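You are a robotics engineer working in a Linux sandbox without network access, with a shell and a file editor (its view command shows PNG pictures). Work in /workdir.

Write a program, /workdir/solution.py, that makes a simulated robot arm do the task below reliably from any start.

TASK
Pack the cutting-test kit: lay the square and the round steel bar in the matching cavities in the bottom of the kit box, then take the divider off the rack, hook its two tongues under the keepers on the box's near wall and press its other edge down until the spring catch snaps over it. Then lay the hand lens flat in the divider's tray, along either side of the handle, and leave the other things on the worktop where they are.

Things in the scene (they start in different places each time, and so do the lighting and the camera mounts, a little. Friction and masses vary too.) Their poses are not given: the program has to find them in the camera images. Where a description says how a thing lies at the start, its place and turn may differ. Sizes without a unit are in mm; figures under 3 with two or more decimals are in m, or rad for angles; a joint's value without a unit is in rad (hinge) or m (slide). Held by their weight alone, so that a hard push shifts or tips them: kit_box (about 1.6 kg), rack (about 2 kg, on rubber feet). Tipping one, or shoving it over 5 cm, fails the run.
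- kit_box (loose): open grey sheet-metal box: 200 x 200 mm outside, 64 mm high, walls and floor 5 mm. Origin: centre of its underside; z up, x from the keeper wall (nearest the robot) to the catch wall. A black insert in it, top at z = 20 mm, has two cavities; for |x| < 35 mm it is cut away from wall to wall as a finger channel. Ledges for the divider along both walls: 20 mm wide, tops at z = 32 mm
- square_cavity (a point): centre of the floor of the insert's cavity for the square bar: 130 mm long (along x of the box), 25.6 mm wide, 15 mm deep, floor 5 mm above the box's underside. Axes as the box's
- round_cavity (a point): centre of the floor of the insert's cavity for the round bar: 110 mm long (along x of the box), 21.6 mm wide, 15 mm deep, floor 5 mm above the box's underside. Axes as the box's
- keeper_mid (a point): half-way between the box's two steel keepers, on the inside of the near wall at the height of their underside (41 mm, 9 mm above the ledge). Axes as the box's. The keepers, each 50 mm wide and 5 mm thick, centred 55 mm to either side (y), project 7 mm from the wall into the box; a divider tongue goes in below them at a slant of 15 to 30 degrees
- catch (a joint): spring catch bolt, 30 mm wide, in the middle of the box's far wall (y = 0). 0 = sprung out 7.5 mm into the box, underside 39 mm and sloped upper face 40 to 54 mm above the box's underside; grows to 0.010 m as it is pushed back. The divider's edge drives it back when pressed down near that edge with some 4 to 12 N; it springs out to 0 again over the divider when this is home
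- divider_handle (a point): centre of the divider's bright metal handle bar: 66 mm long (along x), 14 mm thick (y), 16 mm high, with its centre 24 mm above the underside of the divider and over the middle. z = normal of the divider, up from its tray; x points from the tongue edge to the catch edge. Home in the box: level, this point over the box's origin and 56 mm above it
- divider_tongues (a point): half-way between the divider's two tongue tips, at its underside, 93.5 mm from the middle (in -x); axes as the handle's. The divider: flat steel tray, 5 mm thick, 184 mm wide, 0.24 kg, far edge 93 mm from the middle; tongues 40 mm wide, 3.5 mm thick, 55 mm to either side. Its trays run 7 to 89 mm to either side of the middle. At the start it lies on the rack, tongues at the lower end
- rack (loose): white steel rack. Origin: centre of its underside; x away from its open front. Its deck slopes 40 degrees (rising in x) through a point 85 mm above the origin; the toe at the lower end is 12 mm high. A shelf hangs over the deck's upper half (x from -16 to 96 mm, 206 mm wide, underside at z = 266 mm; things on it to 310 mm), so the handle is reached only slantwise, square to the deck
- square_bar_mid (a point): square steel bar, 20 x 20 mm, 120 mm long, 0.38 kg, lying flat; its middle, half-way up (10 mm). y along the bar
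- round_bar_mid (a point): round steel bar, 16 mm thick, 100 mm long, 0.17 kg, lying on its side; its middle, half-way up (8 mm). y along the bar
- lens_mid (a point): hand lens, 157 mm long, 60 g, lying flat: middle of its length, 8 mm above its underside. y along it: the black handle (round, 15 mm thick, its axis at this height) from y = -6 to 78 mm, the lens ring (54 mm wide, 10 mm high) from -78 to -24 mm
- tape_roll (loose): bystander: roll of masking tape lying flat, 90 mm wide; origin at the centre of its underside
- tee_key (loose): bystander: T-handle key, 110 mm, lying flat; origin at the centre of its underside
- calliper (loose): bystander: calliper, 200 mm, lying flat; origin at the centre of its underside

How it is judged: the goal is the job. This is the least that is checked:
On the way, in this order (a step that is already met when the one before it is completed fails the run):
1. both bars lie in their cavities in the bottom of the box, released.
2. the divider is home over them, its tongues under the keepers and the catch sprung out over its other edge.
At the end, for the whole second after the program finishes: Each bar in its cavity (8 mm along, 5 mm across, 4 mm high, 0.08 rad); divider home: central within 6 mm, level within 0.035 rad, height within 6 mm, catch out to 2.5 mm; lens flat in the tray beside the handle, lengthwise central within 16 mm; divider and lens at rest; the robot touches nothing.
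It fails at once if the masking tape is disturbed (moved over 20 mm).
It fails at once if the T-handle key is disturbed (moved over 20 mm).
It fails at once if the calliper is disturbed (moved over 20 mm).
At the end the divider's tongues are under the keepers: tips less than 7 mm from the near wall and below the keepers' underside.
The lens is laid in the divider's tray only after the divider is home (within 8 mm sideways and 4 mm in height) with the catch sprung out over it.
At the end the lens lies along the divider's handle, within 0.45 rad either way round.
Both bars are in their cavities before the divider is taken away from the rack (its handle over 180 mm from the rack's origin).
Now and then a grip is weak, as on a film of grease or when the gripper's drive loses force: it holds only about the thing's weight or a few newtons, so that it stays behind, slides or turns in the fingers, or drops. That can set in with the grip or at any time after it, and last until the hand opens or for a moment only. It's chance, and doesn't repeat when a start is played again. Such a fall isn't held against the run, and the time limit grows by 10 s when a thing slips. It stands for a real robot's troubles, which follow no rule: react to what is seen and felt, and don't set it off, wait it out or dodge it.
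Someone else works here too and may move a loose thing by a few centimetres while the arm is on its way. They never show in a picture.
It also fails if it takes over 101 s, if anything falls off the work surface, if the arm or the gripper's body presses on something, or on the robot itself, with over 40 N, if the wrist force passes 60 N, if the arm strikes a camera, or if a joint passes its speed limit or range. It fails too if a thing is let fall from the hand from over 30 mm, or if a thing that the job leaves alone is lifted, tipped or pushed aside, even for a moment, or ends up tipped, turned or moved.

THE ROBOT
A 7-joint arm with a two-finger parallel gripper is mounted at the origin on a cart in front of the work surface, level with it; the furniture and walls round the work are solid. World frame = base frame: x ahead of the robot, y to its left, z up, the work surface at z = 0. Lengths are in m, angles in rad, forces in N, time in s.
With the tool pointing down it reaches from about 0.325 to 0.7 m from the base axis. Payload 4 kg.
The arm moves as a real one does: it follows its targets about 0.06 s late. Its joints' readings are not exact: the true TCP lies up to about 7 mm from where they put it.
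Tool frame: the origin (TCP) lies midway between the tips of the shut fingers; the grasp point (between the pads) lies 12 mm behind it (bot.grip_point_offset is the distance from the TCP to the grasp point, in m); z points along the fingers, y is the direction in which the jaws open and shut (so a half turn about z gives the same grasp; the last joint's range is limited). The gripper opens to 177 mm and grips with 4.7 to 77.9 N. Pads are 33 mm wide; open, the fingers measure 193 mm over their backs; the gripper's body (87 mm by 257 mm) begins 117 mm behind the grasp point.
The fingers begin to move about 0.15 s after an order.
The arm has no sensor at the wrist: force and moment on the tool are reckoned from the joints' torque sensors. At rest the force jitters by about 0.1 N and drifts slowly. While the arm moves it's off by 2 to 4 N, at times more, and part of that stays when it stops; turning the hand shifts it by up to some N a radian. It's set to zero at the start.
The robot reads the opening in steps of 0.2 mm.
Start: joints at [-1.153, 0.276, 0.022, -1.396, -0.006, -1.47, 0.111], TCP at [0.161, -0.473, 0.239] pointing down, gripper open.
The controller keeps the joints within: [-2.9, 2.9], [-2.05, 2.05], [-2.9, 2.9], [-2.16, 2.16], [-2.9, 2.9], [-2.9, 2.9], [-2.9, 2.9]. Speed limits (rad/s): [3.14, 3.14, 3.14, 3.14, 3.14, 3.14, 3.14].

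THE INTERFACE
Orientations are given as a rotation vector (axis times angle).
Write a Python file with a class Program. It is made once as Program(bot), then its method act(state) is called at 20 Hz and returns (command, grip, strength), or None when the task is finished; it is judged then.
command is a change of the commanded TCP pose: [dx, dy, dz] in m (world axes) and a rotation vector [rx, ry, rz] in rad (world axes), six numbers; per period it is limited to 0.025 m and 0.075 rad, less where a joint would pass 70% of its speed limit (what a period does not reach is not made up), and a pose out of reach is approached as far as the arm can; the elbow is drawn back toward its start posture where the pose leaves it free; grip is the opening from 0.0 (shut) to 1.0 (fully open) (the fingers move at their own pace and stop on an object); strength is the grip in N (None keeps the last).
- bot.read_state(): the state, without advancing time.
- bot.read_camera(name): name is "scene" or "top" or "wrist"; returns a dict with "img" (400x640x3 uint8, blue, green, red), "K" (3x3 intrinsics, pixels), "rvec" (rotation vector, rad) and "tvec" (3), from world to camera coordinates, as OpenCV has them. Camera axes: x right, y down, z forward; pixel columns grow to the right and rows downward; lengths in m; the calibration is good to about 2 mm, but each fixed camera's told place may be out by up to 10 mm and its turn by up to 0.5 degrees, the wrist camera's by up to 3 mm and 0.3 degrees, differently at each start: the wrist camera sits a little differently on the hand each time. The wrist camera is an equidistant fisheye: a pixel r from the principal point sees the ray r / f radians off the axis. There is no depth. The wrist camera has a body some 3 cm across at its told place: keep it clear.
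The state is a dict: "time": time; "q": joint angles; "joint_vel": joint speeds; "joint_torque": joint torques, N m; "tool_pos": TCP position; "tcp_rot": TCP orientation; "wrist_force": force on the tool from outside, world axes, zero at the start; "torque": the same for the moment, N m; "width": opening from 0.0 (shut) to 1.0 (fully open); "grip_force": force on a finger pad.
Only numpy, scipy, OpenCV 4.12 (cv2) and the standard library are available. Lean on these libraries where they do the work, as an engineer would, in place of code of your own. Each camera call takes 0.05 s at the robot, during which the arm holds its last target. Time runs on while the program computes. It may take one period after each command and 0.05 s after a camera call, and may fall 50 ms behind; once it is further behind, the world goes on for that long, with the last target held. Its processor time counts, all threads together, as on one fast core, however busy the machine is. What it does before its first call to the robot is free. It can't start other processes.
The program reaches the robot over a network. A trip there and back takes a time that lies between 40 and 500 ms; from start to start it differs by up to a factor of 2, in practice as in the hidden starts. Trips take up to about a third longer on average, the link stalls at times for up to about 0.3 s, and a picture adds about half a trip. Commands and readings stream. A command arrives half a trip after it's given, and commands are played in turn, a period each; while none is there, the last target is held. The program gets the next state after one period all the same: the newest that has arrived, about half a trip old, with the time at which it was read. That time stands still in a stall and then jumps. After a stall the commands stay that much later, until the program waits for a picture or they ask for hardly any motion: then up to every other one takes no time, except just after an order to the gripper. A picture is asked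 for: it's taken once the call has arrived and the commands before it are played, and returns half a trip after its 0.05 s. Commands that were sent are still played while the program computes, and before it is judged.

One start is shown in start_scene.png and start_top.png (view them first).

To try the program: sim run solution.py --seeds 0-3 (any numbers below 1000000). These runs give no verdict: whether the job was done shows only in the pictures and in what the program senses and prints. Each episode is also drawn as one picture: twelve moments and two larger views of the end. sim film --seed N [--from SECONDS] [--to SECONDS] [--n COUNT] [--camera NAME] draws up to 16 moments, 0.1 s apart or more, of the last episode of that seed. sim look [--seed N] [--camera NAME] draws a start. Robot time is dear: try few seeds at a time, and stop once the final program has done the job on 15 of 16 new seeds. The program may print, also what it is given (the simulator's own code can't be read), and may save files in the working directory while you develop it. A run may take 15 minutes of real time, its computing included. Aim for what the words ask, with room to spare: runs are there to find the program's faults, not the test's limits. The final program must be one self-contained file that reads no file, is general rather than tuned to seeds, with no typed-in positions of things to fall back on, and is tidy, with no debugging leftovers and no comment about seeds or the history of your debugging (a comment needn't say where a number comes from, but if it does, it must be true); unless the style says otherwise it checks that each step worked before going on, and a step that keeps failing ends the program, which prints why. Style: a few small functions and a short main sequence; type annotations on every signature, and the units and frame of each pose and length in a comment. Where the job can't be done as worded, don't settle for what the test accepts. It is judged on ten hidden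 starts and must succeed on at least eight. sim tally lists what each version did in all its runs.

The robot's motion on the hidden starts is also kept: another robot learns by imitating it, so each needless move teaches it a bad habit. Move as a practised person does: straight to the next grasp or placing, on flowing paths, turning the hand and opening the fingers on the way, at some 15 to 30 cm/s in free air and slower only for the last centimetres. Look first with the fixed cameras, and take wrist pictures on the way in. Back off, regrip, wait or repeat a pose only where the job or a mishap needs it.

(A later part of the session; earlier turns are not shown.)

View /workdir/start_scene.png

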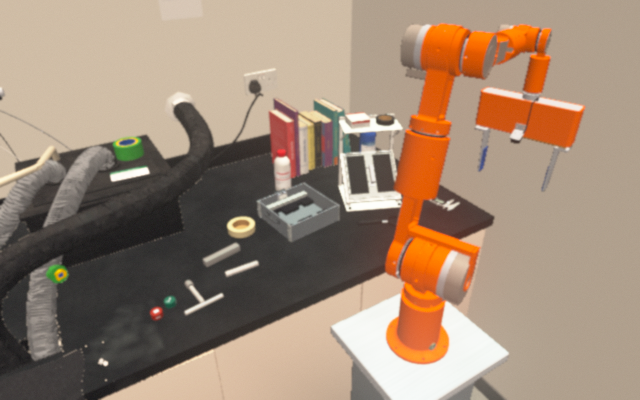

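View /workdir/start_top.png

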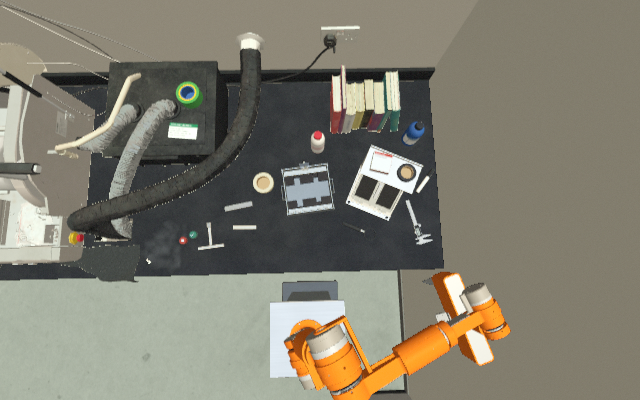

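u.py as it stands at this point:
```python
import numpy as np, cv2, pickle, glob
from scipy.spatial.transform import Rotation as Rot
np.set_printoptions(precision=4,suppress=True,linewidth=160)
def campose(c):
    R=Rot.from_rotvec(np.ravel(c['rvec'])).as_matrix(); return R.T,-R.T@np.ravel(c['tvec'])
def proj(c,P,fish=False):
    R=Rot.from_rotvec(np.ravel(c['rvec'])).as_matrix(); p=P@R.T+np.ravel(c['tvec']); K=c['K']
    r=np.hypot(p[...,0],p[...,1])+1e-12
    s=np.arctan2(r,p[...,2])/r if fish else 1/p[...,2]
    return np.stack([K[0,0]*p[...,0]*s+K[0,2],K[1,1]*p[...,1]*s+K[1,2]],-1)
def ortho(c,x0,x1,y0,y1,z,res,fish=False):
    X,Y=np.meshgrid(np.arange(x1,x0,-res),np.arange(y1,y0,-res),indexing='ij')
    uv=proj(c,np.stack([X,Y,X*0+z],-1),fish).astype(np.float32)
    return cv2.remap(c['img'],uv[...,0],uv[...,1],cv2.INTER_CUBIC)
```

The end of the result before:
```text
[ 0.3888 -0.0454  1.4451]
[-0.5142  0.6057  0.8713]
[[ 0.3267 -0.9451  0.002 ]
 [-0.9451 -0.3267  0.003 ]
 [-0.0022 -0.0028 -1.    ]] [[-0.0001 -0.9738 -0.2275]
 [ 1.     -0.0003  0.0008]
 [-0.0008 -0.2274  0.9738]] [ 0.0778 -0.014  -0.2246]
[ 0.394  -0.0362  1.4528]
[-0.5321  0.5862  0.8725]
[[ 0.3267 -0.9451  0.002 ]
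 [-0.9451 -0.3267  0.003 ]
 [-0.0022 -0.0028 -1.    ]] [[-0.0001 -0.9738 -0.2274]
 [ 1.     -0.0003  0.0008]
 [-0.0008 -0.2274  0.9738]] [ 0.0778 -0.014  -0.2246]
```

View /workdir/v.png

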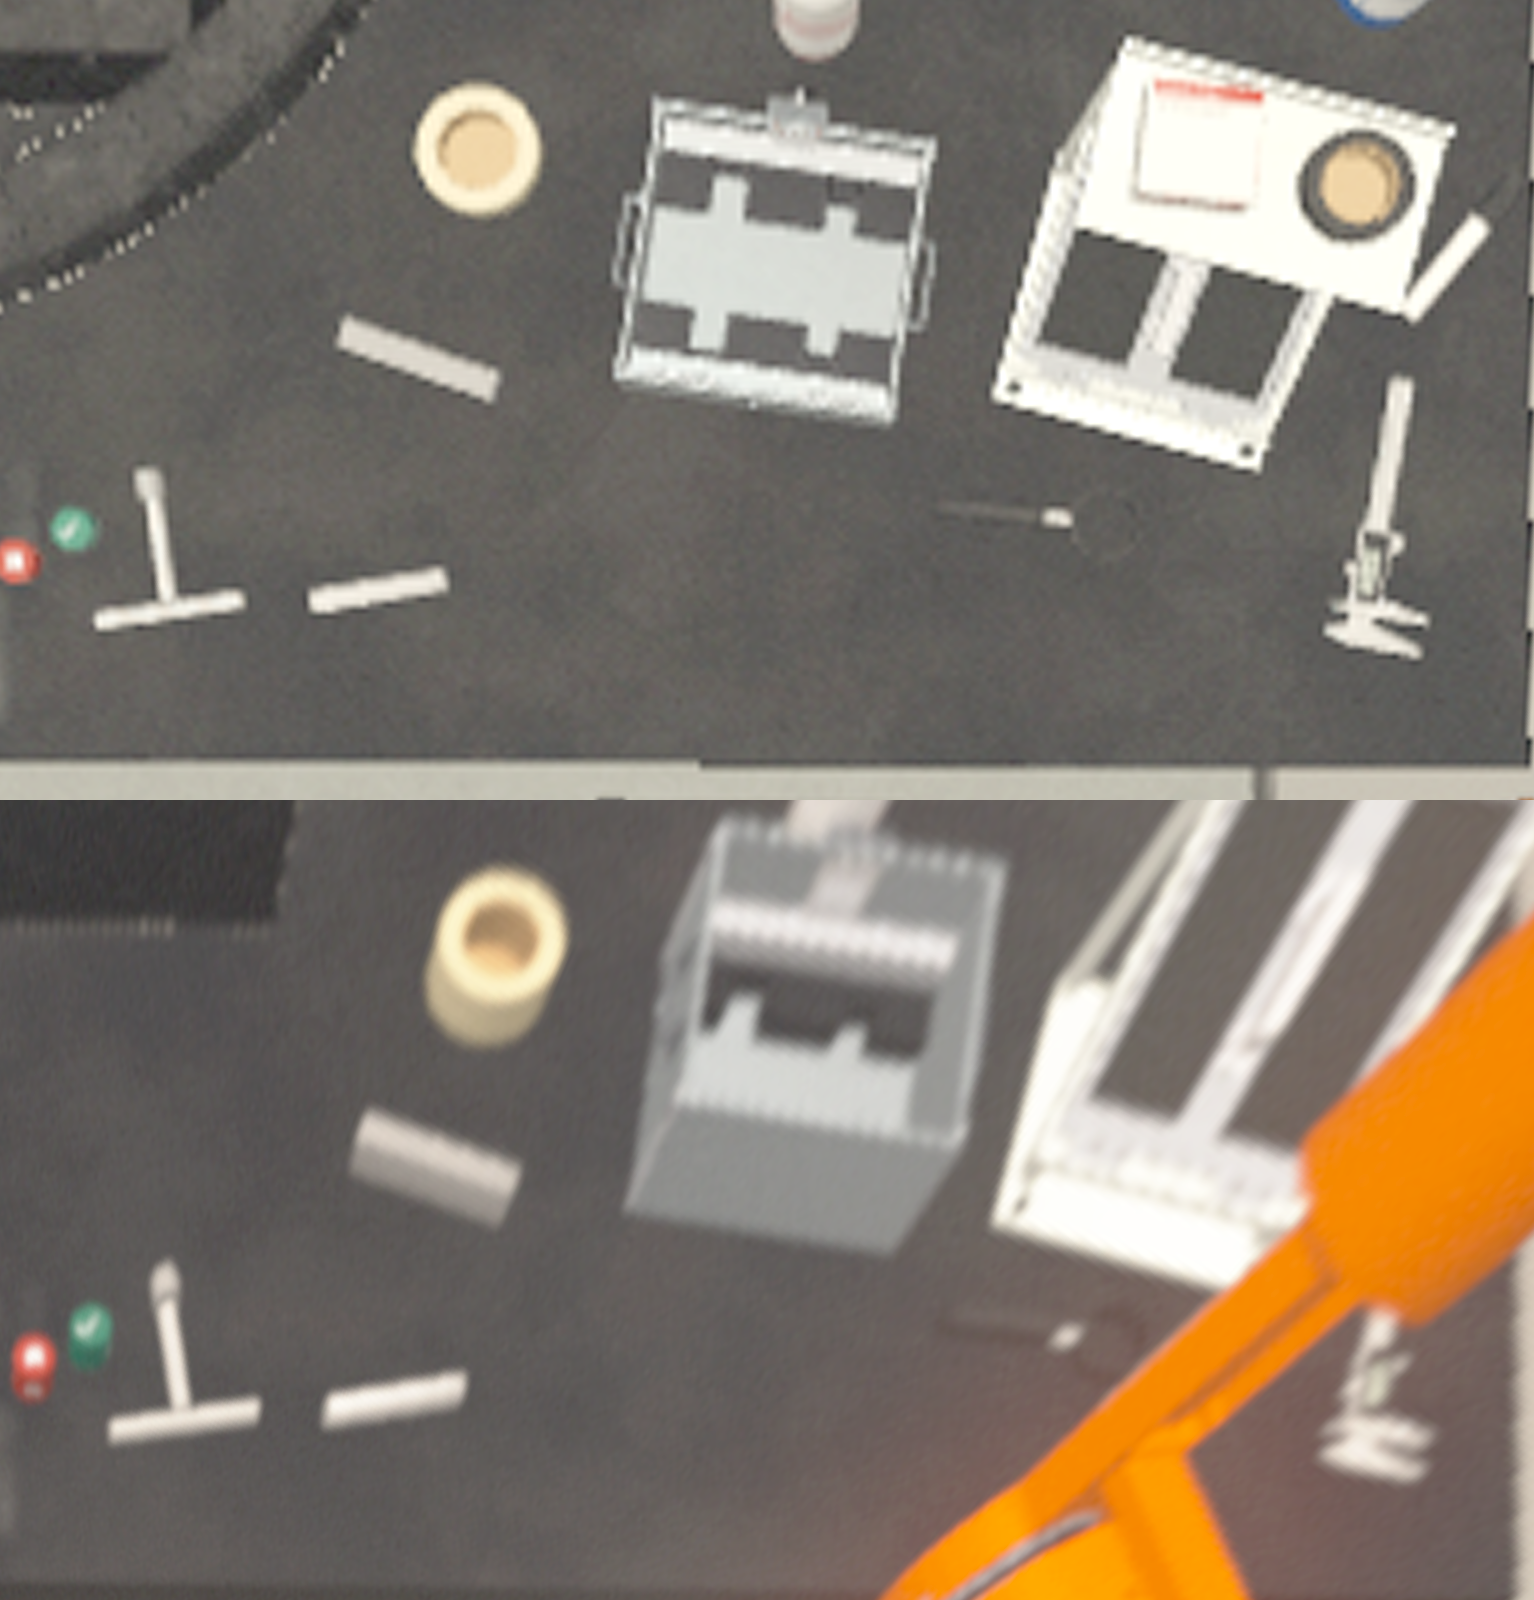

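```bash
cd /workdir; cat > ex1.py <<'E'
import numpy as np, pickle, time
from scipy.spatial.transform import Rotation as Rot
def down(yaw,tilt=0): return Rot.from_euler('z',yaw,degrees=True)*Rot.from_euler('y',-tilt,degrees=True)*Rot.from_euler('x',np.pi)
class Program:
    def __init__(s,bot):
        s.bot=bot; s.st=bot.read_state(); s.p=s.st['tool_pos'].copy(); s.R=Rot.from_rotvec(s.st['tcp_rot']); s.g=1.; s.log=[]; s.pics=[]; s.gen=s.main()
    def act(s,st):
        s.st=st; s.log.append((st,s.p.copy(),s.R.as_rotvec(),s.g))
        r=next(s.gen,None)
        if r is None: pickle.dump((s.log,s.pics),open('/workdir/d/ex1.pk','wb'))
        return r
    def go(s,p,R,g=None,wait=6):
        if g is not None: s.g=g/177
        p=np.array(p); p0=s.p.copy(); R0=s.R; rv=(R*R0.inv()).as_rotvec()
        n=int(max(np.linalg.norm(p-p0)/.2,np.linalg.norm(rv)/.7,.5)*20)
        for i in range(1,n+1):
            u=i/n; u=u*u*(3-2*u); pn=p0+(p-p0)*u; Rn=Rot.from_rotvec(rv*u)*R0
            c=np.r_[pn-s.p,(Rn*s.R.inv()).as_rotvec()]; s.p,s.R=pn,Rn
            yield c,s.g,30
        for i in range(wait): yield np.zeros(6),s.g,30
    def pic(s,tag,n='wrist'):
        c=s.bot.read_camera(n); st=s.bot.read_state(); s.pics.append((tag,c,st)); print(tag,round(st['time'],2),st['q'].round(2),((st['tool_pos']-s.p)*1e3).round(2),st['wrist_force'].round(1),st['width']*177)
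    def main(s):
        s.pic('top','top'); s.pic('start')
        yield from s.go([.40,-.24,.2],down(-90),50); s.pic('lens0')
        yield from s.go([.44,-.23,.08],down(-90)); s.pic('lens1')
        n=Rot.from_euler('z',-15,degrees=True).apply([-np.sin(.698),0,np.cos(.698)]); h=np.array([.614,-.323,.085])+.024*n
        yield from s.go(h+.16*n,down(-15,40)); s.pic('rack0')
        yield from s.go(h+.07*n,down(-15,40)); s.pic('rack1')
        yield from s.go(h+.16*n,down(-15,40))
        yield from s.go([.48,-.03,.2],down(-9,22)); s.pic('boxt')
        yield from s.go([.64,-.03,.16],down(-9)); s.pic('box0')
        yield from s.go([.64,-.03,.09],down(-9),177,16); s.pic('box1')
        yield from s.go([.58,-.03,.09],down(-9),20,30); s.pic('box2')
        yield from s.go([.56,-.03,.09],down(-9,25),0,10); s.pic('box3')
        yield from s.go([.56,-.03,.1],down(-9,-20),50,10); s.pic('box4')
        yield from s.go([.58,.23,.12],down(70),50); s.pic('sq0')
        yield from s.go([.58,.23,.06],down(70),50); s.pic('sq1')
        yield from s.go([.41,.265,.07],down(100),50); s.pic('rd1')
        s.pic('top2','top'); s.pic('scene','scene')
E
time sim run ex1.py --seeds 0
python3 -c "
from u import *
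log,pics=pickle.load(open('d/ex1.pk','rb'))
I={t:c['img'] for t,c,s in pics}
def sheet(n,ts): cv2.imwrite(n,np.vstack([np.hstack([I[t] for t in ts[i:i+3]]) for i in range(0,len(ts),3)]))
sheet('v.png','lens0 lens1 rack0 rack1 boxt box0 box1 box2 box3 box4 sq1 rd1'.split())
"
```

View /workdir/v.png

```text
seed 0: ran (23.87 s)
  peaks (forces smoothed over 0.04 s; joint_speed as a share of its limit): {'wrist_N': 2.45, 'joint_speed': 0.56}
  printed:
    top 0.13 [-1.15  0.28  0.03 -1.4  -0.   -1.47  0.11] [-0.01 -0.02  0.02] [ 0.1 -0.2 -0. ] 176.97605411499435
    start 0.29 [-1.15  0.28  0.03 -1.4  -0.   -1.47  0.11] [-0.01 -0.02  0.01] [-0.1 -0.6 -0.1] 176.97605411499435
    lens0 2.41 [-0.54  0.19  0.14 -1.6  -0.03 -1.35  1.17] [-3.12 -2.09  1.75] [-0.9  0.7 -2.8] 49.93515219842165
    lens1 3.48 [-0.46  0.36  0.1  -1.72 -0.05 -1.07  1.24] [-2.3  -2.56  2.29] [-1.1  0.2  0.1] 49.93515219842165
    rack0 5.99 [-0.53  0.   -0.06 -1.95  0.4  -0.55 -0.59] [-4.59 -3.34  1.53] [-3.1 -0.5 -3.5] 49.93515219842165
    rack1 6.96 [-0.54  0.2  -0.01 -1.93  0.5  -0.38 -0.69] [-1.93 -0.43  0.75] [-4.7 -0.2 -2.6] 49.93515219842165
    boxt 9.53 [-0.13 -0.1   0.24 -2.01 -0.11 -0.86  0.34] [-3.19 -2.57  1.42] [-3.4 -1.4 -3.3] 49.93515219842165
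    box0 10.79 [-0.12  0.58  0.29 -1.14 -0.16 -1.44  0.3 ] [-2.25 -0.77  1.13] [-5.5 -1.3  0.3] 49.93515219842165
    box1 12.26 [-0.07  0.63  0.19 -1.25 -0.12 -1.28  0.28] [-2.91 -1.69  1.51] [-4.4 -0.5 -1.7] 176.97605411499435
    box2 14.43 [-0.02  0.51  0.1  -1.45 -0.05 -1.18  0.24] [-2.63 -1.74  2.02] [-5.8 -1.3 -0.4] 20.01077790304397
    box3 15.69 [ 0.22  0.23 -0.12 -2.03 -0.2  -0.47  0.43] [-2.7  -1.99  1.8 ] [-3.1 -1.3 -3.5] 0.36717023675310034
    box4 17.46 [-0.07  0.77  0.15 -1.02 -0.04 -1.7   0.22] [-2.62 -1.47  1.72] [-5.  -3.3  0.1] 49.93515219842165
    sq0 19.93 [ 0.28  0.56  0.29 -1.29 -0.16 -1.31 -0.64] [-2.56 -5.23  1.99] [-4.7 -5.6 -0.1] 49.93515219842165
    sq1 20.89 [ 0.33  0.61  0.22 -1.37 -0.14 -1.18 -0.66] [-3.67 -1.84  1.22] [-5.4 -6.2 -0.1] 49.93515219842165
    rd1 22.21 [ 0.52  0.33  0.21 -1.79 -0.08 -1.02 -0.98] [-3.56 -2.53  1.1 ] [-3.3 -7.1 -1.6] 49.93515219842165
    top2 22.37 [ 0.52  0.33  0.21 -1.79 -0.08 -1.02 -0.98] [-2.9  -1.99  1.6 ] [-3.1 -6.  -0.7] 49.93515219842165
    scene 22.53 [ 0.52  0.33  0.21 -1.79 -0.08 -1.02 -0.98] [-2.52 -1.7   1.87] [-2.6 -6.4 -0.8] 49.93515219842165
seed 0 drawn, picture: /workdir/pics/film_3_0.png
1 run

real	1m23.878s
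user	0m0.094s
sys	0m0.022s
```

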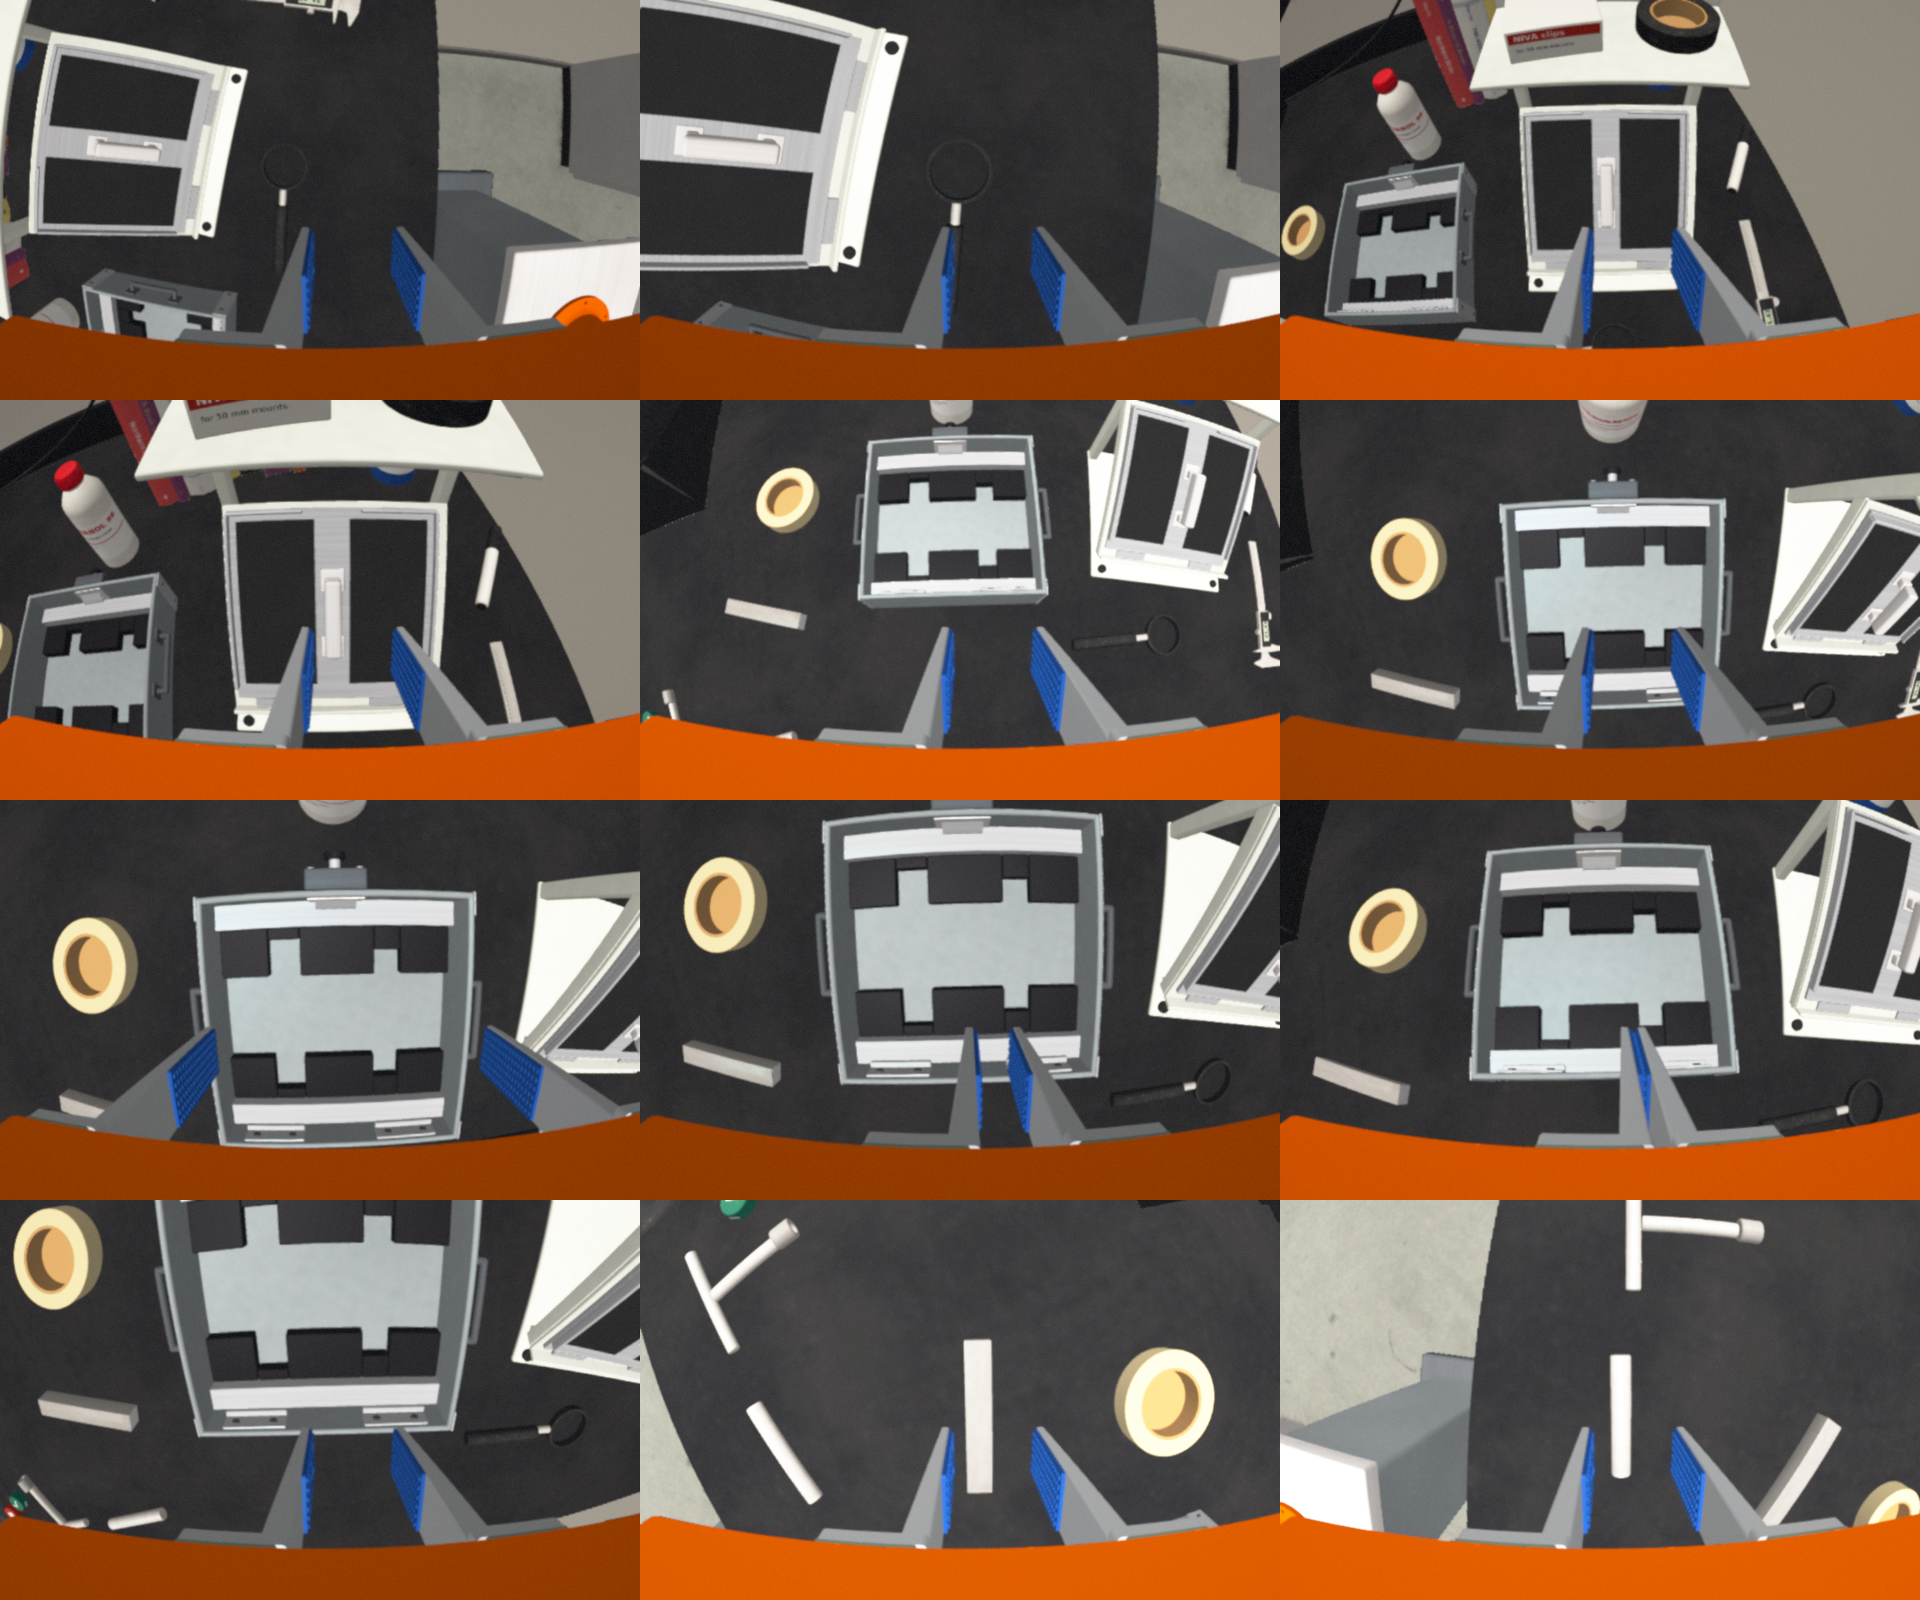

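```bash
cd /workdir; python3 -c "
from u import *
log,pics=pickle.load(open('d/ex1.pk','rb'))
for st,p,r,g in log[:62]+log[235:300:2]:
    print(round(st['time'],3),p*1e3,((st['tool_pos']-p)*1e3).round(2),np.degrees((Rot.from_rotvec(st['tcp_rot'])*Rot.from_rotvec(r).inv()).as_rotvec()).round(2),st['wrist_force'].round(1),round(st['width']*177,1),round(g*177))
for t,c,st in pics:
    if t in('top','top2','scene'): continue
    R,p=campose(c); Rt=Rot.from_rotvec(st['tcp_rot']).as_matrix()
    print(t,Rot.from_matrix(Rt.T@R).as_rotvec(), Rt.T@(p-st['tool_pos'])*1e3)
C={t:c for t,c,s in pics}
cv2.imwrite('v.png',np.vstack([np.hstack([cv2.resize(C[t]['img'][a:a+300,170:490],None,fx=3,fy=3,interpolation=cv2.INTER_CUBIC) for t,a in r]) for r in ((('box1',50),('box2',0)),(('rack1',80),('lens1',60)))]))
"
```

View /workdir/v.png

View /workdir/pics/film_3_0.png

```text
0.0 [ 164.1809 -471.482   236.853 ] [0. 0. 0.] [0. 0. 0.] [0. 0. 0.] 177.0 177
0.342 [ 164.8175 -470.8572  236.7535] [-0.64 -0.63  0.12] [-0.   -0.    0.05] [-0.3 -0.6  0.1] 177.0 50
0.392 [ 166.6745 -469.0343  236.4633] [-2.51 -2.46  0.41] [-0.  -0.   0.2] [-0.2 -0.6  0.1] 177.0 50
0.442 [ 169.6733 -466.0906  235.9946] [-5.48 -5.38  1.02] [-0.02 -0.01  0.41] [-0.4 -0.9 -0.7] 177.0 50
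0.492 [ 173.7352 -462.1034  235.3598] [-9.7  -8.9   2.06] [-0.04 -0.02  0.52] [-0.8 -0.5 -1.1] 177.0 50
0.542 [ 178.7814 -457.15    234.5712] [-14.88 -12.17   2.84] [-0.08  0.06  0.52] [-2.5 -1.7 -0.8] 175.5 50
0.592 [ 184.7332 -451.3078  233.6411] [-19.18 -15.09   3.53] [-0.12  0.12  0.49] [-1.2  0.2 -3.1] 168.9 50
0.642 [ 191.5117 -444.6539  232.5818] [-21.97 -17.52   4.02] [-0.14  0.14  0.55] [-1.1 -0.2  0.4] 160.1 50
0.692 [ 199.0384 -437.2657  231.4056] [-23.57 -19.44   4.35] [-0.13  0.12  0.71] [-2.9  0.1 -0.8] 150.5 50
0.742 [ 207.2343 -429.2205  230.1247] [-24.54 -21.07   4.64] [-0.12  0.09  0.92] [-2.3 -0.3 -1.1] 140.6 50
0.792 [ 216.0208 -420.5955  228.7516] [-24.85 -22.36   4.86] [-0.1   0.05  1.17] [-1.2  0.4 -0.4] 130.7 50
0.842 [ 225.3192 -411.4682  227.2985] [-24.91 -23.34   5.05] [-0.09  0.02  1.44] [-0.8 -1.4 -1.4] 120.8 50
0.892 [ 235.0507 -401.9157  225.7777] [-25.87 -24.37   5.32] [-0.08  0.01  1.61] [-0.8  1.  -3.6] 110.9 50
0.942 [ 245.1365 -392.0153  224.2015] [-27.22 -25.53   5.53] [-0.08  0.01  1.68] [-0.6 -1.6 -0.3] 100.8 50
0.992 [ 255.4979 -381.8445  222.5823] [-28.6  -26.64   5.73] [-0.09  0.04  1.67] [ 0.2  0.3 -1.8] 90.9 50
1.042 [ 266.0562 -371.4804  220.9323] [-29.11 -27.22   5.87] [-0.09  0.03  1.65] [-2.3  0.3 -0.6] 81.0 50
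1.092 [ 276.7326 -361.0003  219.2638] [-29.39 -27.58   5.96] [-0.08  0.02  1.61] [-0.8 -0.7 -0.8] 70.9 50
1.142 [ 287.4484 -350.4817  217.5892] [-29.63 -27.83   6.04] [-0.08  0.02  1.55] [-0.5 -0.4 -1.2] 61.0 50
1.192 [ 298.1248 -340.0016  215.9207] [-29.65 -27.86   6.07] [-0.07  0.02  1.48] [ 0.1  0.7 -1.2] 53.8 50
1.242 [ 308.683  -329.6375  214.2707] [-29.48 -27.68   6.07] [-0.07  0.03  1.5 ] [-1.7  0.6 -0.2] 51.4 50
1.292 [ 319.0444 -319.4667  212.6514] [-29.07 -27.29   6.06] [-0.07  0.03  1.47] [-2.  -1.6 -0.4] 50.5 50
1.342 [ 329.1303 -309.5663  211.0753] [-28.39 -26.64   5.98] [-0.06  0.03  1.45] [-0.5 -1.4 -0.7] 50.1 50
1.392 [ 338.8617 -300.0139  209.5545] [-27.38 -25.63   5.87] [-0.06  0.04  1.45] [-0.   1.1 -2.8] 50.1 50
1.442 [ 348.1601 -290.8865  208.1014] [-25.99 -24.18   5.71] [-0.05  0.04  1.47] [ 1.6 -0.7 -0. ] 49.9 50
1.492 [ 356.9466 -282.2616  206.7282] [-24.49 -22.59   5.7 ] [-0.04  0.01  1.45] [ 1.4  0.3 -1.3] 49.9 50
1.542 [ 365.1426 -274.2163  205.4474] [-23.38 -21.43   6.21] [-0.11 -0.04  1.32] [-0.5 -0.9 -1.8] 49.9 50
1.592 [ 372.6692 -266.8281  204.2712] [-21.83 -19.97   6.71] [-0.16 -0.11  1.2 ] [-0.1  1.5 -0.5] 49.9 50
1.642 [ 379.4478 -260.1742  203.2118] [-20.11 -18.23   6.74] [-0.18 -0.14  1.07] [ 2.7 -0.1 -0.1] 49.9 50
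1.692 [ 385.3995 -254.332   202.2817] [-18.45 -16.14   6.34] [-0.16 -0.12  0.92] [-1.1 -0.8 -1.3] 49.9 50
1.742 [ 390.4457 -249.3786  201.4931] [-16.9  -13.7    5.58] [-0.12 -0.06  0.76] [ 3.5  0.6 -1.6] 49.9 50
1.792 [ 394.5076 -245.3914  200.8583] [-15.33 -11.01   4.6 ] [-0.07  0.03  0.58] [ 0.7  0.3 -1.3] 49.9 50
1.842 [ 397.5064 -242.4477  200.3897] [-13.48  -8.15   3.66] [-0.03  0.12  0.39] [-1.1  0.3 -1.6] 49.9 50
1.892 [ 399.3635 -240.6248  200.0995] [-10.93  -5.42   3.11] [-0.02  0.14  0.18] [ 1.5  1.  -1.3] 49.9 50
1.942 [ 400. -240.  200.] [-8.06 -2.57  2.64] [-0.02  0.14 -0.04] [ 1.1  1.3 -0.9] 49.9 50
1.992 [ 400. -240.  200.] [-5.31 -0.24  2.3 ] [-0.04  0.14 -0.14] [ 1.2  0.6 -2. ] 49.9 50
2.042 [ 400. -240.  200.] [-3.23  1.18  2.09] [-0.04  0.12 -0.11] [ 0.9  1.8 -2.6] 49.9 50
2.092 [ 400. -240.  200.] [-2.62  1.11  2.02] [-0.06  0.12 -0.13] [-0.2  0.6 -2.8] 49.9 50
2.142 [ 400. -240.  200.] [-2.76  0.3   1.97] [-0.09  0.13 -0.23] [ 0.   0.9 -3.7] 49.9 50
2.192 [ 400. -240.  200.] [-2.9  -0.44  1.91] [-0.12  0.15 -0.29] [ 0.7  0.6 -1.9] 49.9 50
2.242 [ 400. -240.  200.] [-3.03 -1.03  1.85] [-0.15  0.17 -0.3 ] [-0.9  1.1 -1.9] 49.9 50
2.458 [ 400.787  -239.8032  197.6389] [-3.88 -2.34  4.08] [-0.2   0.21 -0.26] [-0.6  0.9 -2.4] 49.9 50
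2.508 [ 402.963  -239.2593  191.1111] [-6.02 -2.95 10.6 ] [-0.21  0.2  -0.26] [-0.7  0.5 -2.5] 49.9 50
2.558 [ 406.25   -238.4375  181.25  ] [-9.05 -3.87 19.91] [-0.21  0.22 -0.26] [ 0.1  0.5 -1. ] 49.9 50
2.608 [ 410.3704 -237.4074  168.8889] [-11.    -5.52  29.16] [-0.27  0.08 -0.29] [ 0.7 -0.9  1.9] 49.9 50
2.658 [ 415.0463 -236.2384  154.8611] [-12.63  -6.84  35.37] [-0.26 -0.04 -0.43] [-1.1  0.   0.9] 49.9 50
2.708 [ 420. -235.  140.] [-14.52  -7.61  39.02] [-0.19 -0.02 -0.6 ] [ 0.4 -0.2 -0.9] 49.9 50
2.758 [ 424.9537 -233.7616  125.1389] [-15.54  -8.11  40.6 ] [-0.16  0.   -0.7 ] [ 1.7  0.3 -0.7] 49.9 50
2.808 [ 429.6296 -232.5926  111.1111] [-15.43  -8.03  40.02] [-0.15  0.03 -0.7 ] [-0.6 -1.1 -1.5] 49.9 50
2.858 [ 433.75   -231.5625   98.75  ] [-14.18  -7.07  37.29] [-0.1   0.05 -0.6 ] [-1.3  0.4 -0.4] 49.9 50
2.908 [ 437.037  -230.7407   88.8889] [-11.54  -5.18  32.35] [-0.05  0.03 -0.41] [ 1.6 -1.2 -1.3] 49.9 50
2.958 [ 439.213  -230.1968   82.3611] [-7.52 -3.55 25.44] [-0.08 -0.12 -0.23] [-0.  -0.4 -1.1] 49.9 50
3.008 [ 440. -230.   80.] [-4.3  -2.24 16.47] [-0.04 -0.12 -0.19] [-0.8 -0.2 -2.7] 49.9 50
3.058 [ 440. -230.   80.] [-2.09 -1.62  7.95] [-0.03 -0.05 -0.2 ] [ 4.   0.5 -3.1] 49.9 50
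3.108 [ 440. -230.   80.] [-0.93 -1.16  3.19] [-0.02 -0.   -0.2 ] [ 1.5  0.4 -3.1] 49.9 50
3.158 [ 440. -230.   80.] [-0.82 -1.33  1.98] [-0.05  0.02 -0.21] [ 0.4 -1.7 -2.4] 49.9 50
3.208 [ 440. -230.   80.] [-0.97 -1.88  2.22] [-0.13  0.   -0.26] [ 0.5 -1.5 -0.6] 49.9 50
3.258 [ 440. -230.   80.] [-1.52 -2.19  2.13] [-0.16  0.05 -0.29] [ 0.6 -0.4 -0.3] 49.9 50
3.308 [ 440. -230.   80.] [-1.69 -2.56  2.33] [-0.22  0.05 -0.27] [ 0.3 -0.5 -0.3] 49.9 50
3.525 [ 440.1049 -230.1095   80.2563] [-2.4  -2.33  1.96] [-0.17  0.14 -0.35] [-1.1  0.8 -0.2] 49.9 50
3.575 [ 440.4128 -230.4309   81.0081] [-2.69 -1.9   1.17] [ 0.02  0.27 -0.72] [-1.5  0.9 -0.5] 49.9 50
3.625 [ 440.9133 -230.9533   82.2301] [-3.32 -1.4  -0.04] [ 0.3   0.5  -1.25] [-1.1 -0.3 -1.3] 49.9 50
3.675 [ 441.5958 -231.6657   83.8969] [-4.05 -0.77 -1.97] [ 0.64  0.77 -1.86] [-1.1  0.7 -0.7] 49.9 50
13.208 [580. -30.  90.] [-1.52 -1.43  1.18] [-0.16 -0.22 -0.21] [-4.3 -1.6 -0.3] 40.9 20
13.308 [580. -30.  90.] [-1.81 -1.57  1.29] [-0.17 -0.21 -0.22] [-5.2 -2.4 -0.8] 23.9 20
13.408 [580. -30.  90.] [-2.09 -1.63  1.3 ] [-0.17 -0.2  -0.22] [-6.5 -1.5 -0.3] 20.6 20
13.508 [580. -30.  90.] [-2.63 -1.68  1.35] [-0.18 -0.15 -0.22] [-6.6 -0.6 -0. ] 20.0 20
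13.608 [580. -30.  90.] [-3.19 -1.76  1.38] [-0.19 -0.1  -0.23] [-5.3 -1.2 -0.3] 20.0 20
13.708 [580. -30.  90.] [-3.63 -1.77  1.4 ] [-0.19 -0.06 -0.22] [-4.9 -2.2 -1.2] 20.0 20
13.808 [580. -30.  90.] [-3.54 -1.76  1.74] [-0.19 -0.09 -0.22] [-4.5 -1.4 -0.5] 20.0 20
13.908 [580. -30.  90.] [-3.06 -1.77  2.29] [-0.19 -0.15 -0.23] [-5.5 -0.1  0.1] 20.0 20
14.008 [580. -30.  90.] [-2.77 -1.75  2.7 ] [-0.19 -0.2  -0.23] [-5.9  0.1 -0.4] 20.0 20
14.108 [580. -30.  90.] [-2.56 -1.76  3.04] [-0.19 -0.24 -0.23] [-6.3  0.2 -0.4] 20.0 20
14.208 [580. -30.  90.] [-2.54 -1.76  2.82] [-0.19 -0.22 -0.23] [-6.  -0.  -0.6] 20.0 20
14.475 [579.6065 -30.      90.    ] [-2.26 -1.74  1.9 ] [-0.11  0.35 -0.23] [-5.5 -1.5 -0.5] 20.0 0
14.575 [576.875 -30.     90.   ] [ 1.02 -2.16  1.36] [ 0.39  3.52 -0.27] [-3.9 -0.8  0.4] 20.0 0
14.675 [572.4769 -30.      90.    ] [ 3.34 -4.69 -0.76] [ 0.89  6.51 -0.53] [-3.2 -0.2 -2.2] 18.5 0
14.775 [567.5231 -30.      90.    ] [ 3.92 -3.12 -0.46] [ 1.19  7.74 -0.53] [-2.1  0.4 -0.9] 4.6 0
14.875 [563.125 -30.     90.   ] [ 2.33 -3.42  0.09] [ 1.05  7.29 -0.58] [-2.3 -2.3 -1.9] 0.6 0
14.975 [560.3935 -30.      90.    ] [ 0.03 -1.89  0.39] [ 0.64  5.02 -0.42] [-4.8 -0.5 -2.9] 0.4 0
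15.075 [560. -30.  90.] [-3.59 -1.78  0.19] [ 0.1   1.63 -0.4 ] [-4.8 -2.6 -1.2] 0.4 0
15.175 [560. -30.  90.] [-4.54 -1.58  0.08] [-0.07  0.42 -0.37] [-5.9 -1.7 -2. ] 0.4 0
15.275 [560. -30.  90.] [-2.81 -1.57  1.1 ] [-0.07  0.09 -0.34] [-4.  -1.6 -2.2] 0.4 0
15.375 [560. -30.  90.] [-2.46 -2.01  1.5 ] [-0.11 -0.01 -0.34] [-4.6 -2.1 -3.3] 0.4 0
15.475 [560. -30.  90.] [-2.5  -2.3   1.66] [-0.16 -0.05 -0.27] [-5.4 -1.7 -3.3] 0.4 0
15.742 [560.     -30.      90.0601] [-2.66 -1.94  1.76] [-0.14 -0.38 -0.28] [-3.  -1.2 -3.2] 0.4 50
15.842 [560.     -30.      90.5071] [-3.24 -1.64  0.99] [-0.4  -2.27 -0.23] [-4.6 -0.6 -2.4] 0.4 50
15.942 [560.     -30.      91.3148] [-5.06 -2.34  0.39] [-0.78 -4.26 -0.26] [-3.5  0.9 -3. ] 1.8 50
16.042 [560.     -30.      92.3929] [-4.57 -2.18  0.58] [-1.09 -5.93 -0.21] [-4.  -2.3 -2.4] 17.3 50
16.142 [560.     -30.      93.6514] [-4.12 -2.16  0.67] [-1.32 -7.07 -0.15] [-5.1 -1.6 -2.4] 36.7 50
16.242 [560. -30.  95.] [-3.7  -2.15  0.72] [-1.46 -7.69 -0.08] [-4.9 -0.8 -0.6] 48.3 50
16.342 [560.     -30.      96.3486] [-3.36 -2.1   0.74] [-1.49 -7.8  -0.02] [-5.5 -2.2  0.4] 49.8 50
16.442 [560.     -30.      97.6071] [-2.88 -2.08  0.71] [-1.44 -7.42  0.01] [-4.  -0.1 -0.8] 49.9 50
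16.542 [560.     -30.      98.6852] [-1.29 -2.02  0.54] [-1.29 -6.71  0.01] [-4.   0.9  0.5] 49.9 50
16.642 [560.     -30.      99.4929] [-1.44 -1.63  0.24] [-0.89 -5.26 -0.07] [-6.6  1.3 -0.6] 49.9 50
16.742 [560.     -30.      99.9399] [-1.59 -3.07  0.17] [-0.59 -3.31 -0.16] [-5.3 -0.2  0.2] 49.9 50
start [-0.1808 -0.1796  1.5635] [  77.7911  -13.9916 -224.6136]
lens0 [-0.1809 -0.1801  1.5637] [  77.48    -13.9165 -224.6339]
lens1 [-0.1802 -0.1793  1.5635] [  77.9817  -14.1229 -224.7816]
rack0 [-0.1811 -0.1793  1.5622] [  77.522   -14.1048 -224.8187]
rack1 [-0.1799 -0.1807  1.5621] [  77.9738  -14.8745 -224.3926]
boxt [-0.1807 -0.1799  1.5618] [  77.652   -14.9217 -224.5423]
box0 [-0.1809 -0.1794  1.5652] [  78.0729  -12.7378 -224.3483]
box1 [-0.1814 -0.1799  1.5635] [  77.6608  -13.8999 -224.4608]
box2 [-0.1804 -0.1793  1.5635] [  77.7272  -13.9731 -224.9182]
box3 [-0.1813 -0.1794  1.5633] [  77.8872  -13.9524 -224.525 ]
box4 [-0.1803 -0.1794  1.5635] [  77.7269  -13.868  -224.7592]
sq0 [-0.1807 -0.1814  1.5612] [  78.1826  -14.8635 -223.842 ]
sq1 [-0.1806 -0.1783  1.5631] [  78.1825  -14.0831 -225.131 ]
rd1 [-0.1808 -0.1792  1.5636] [  77.8887  -13.6587 -224.622 ]
```

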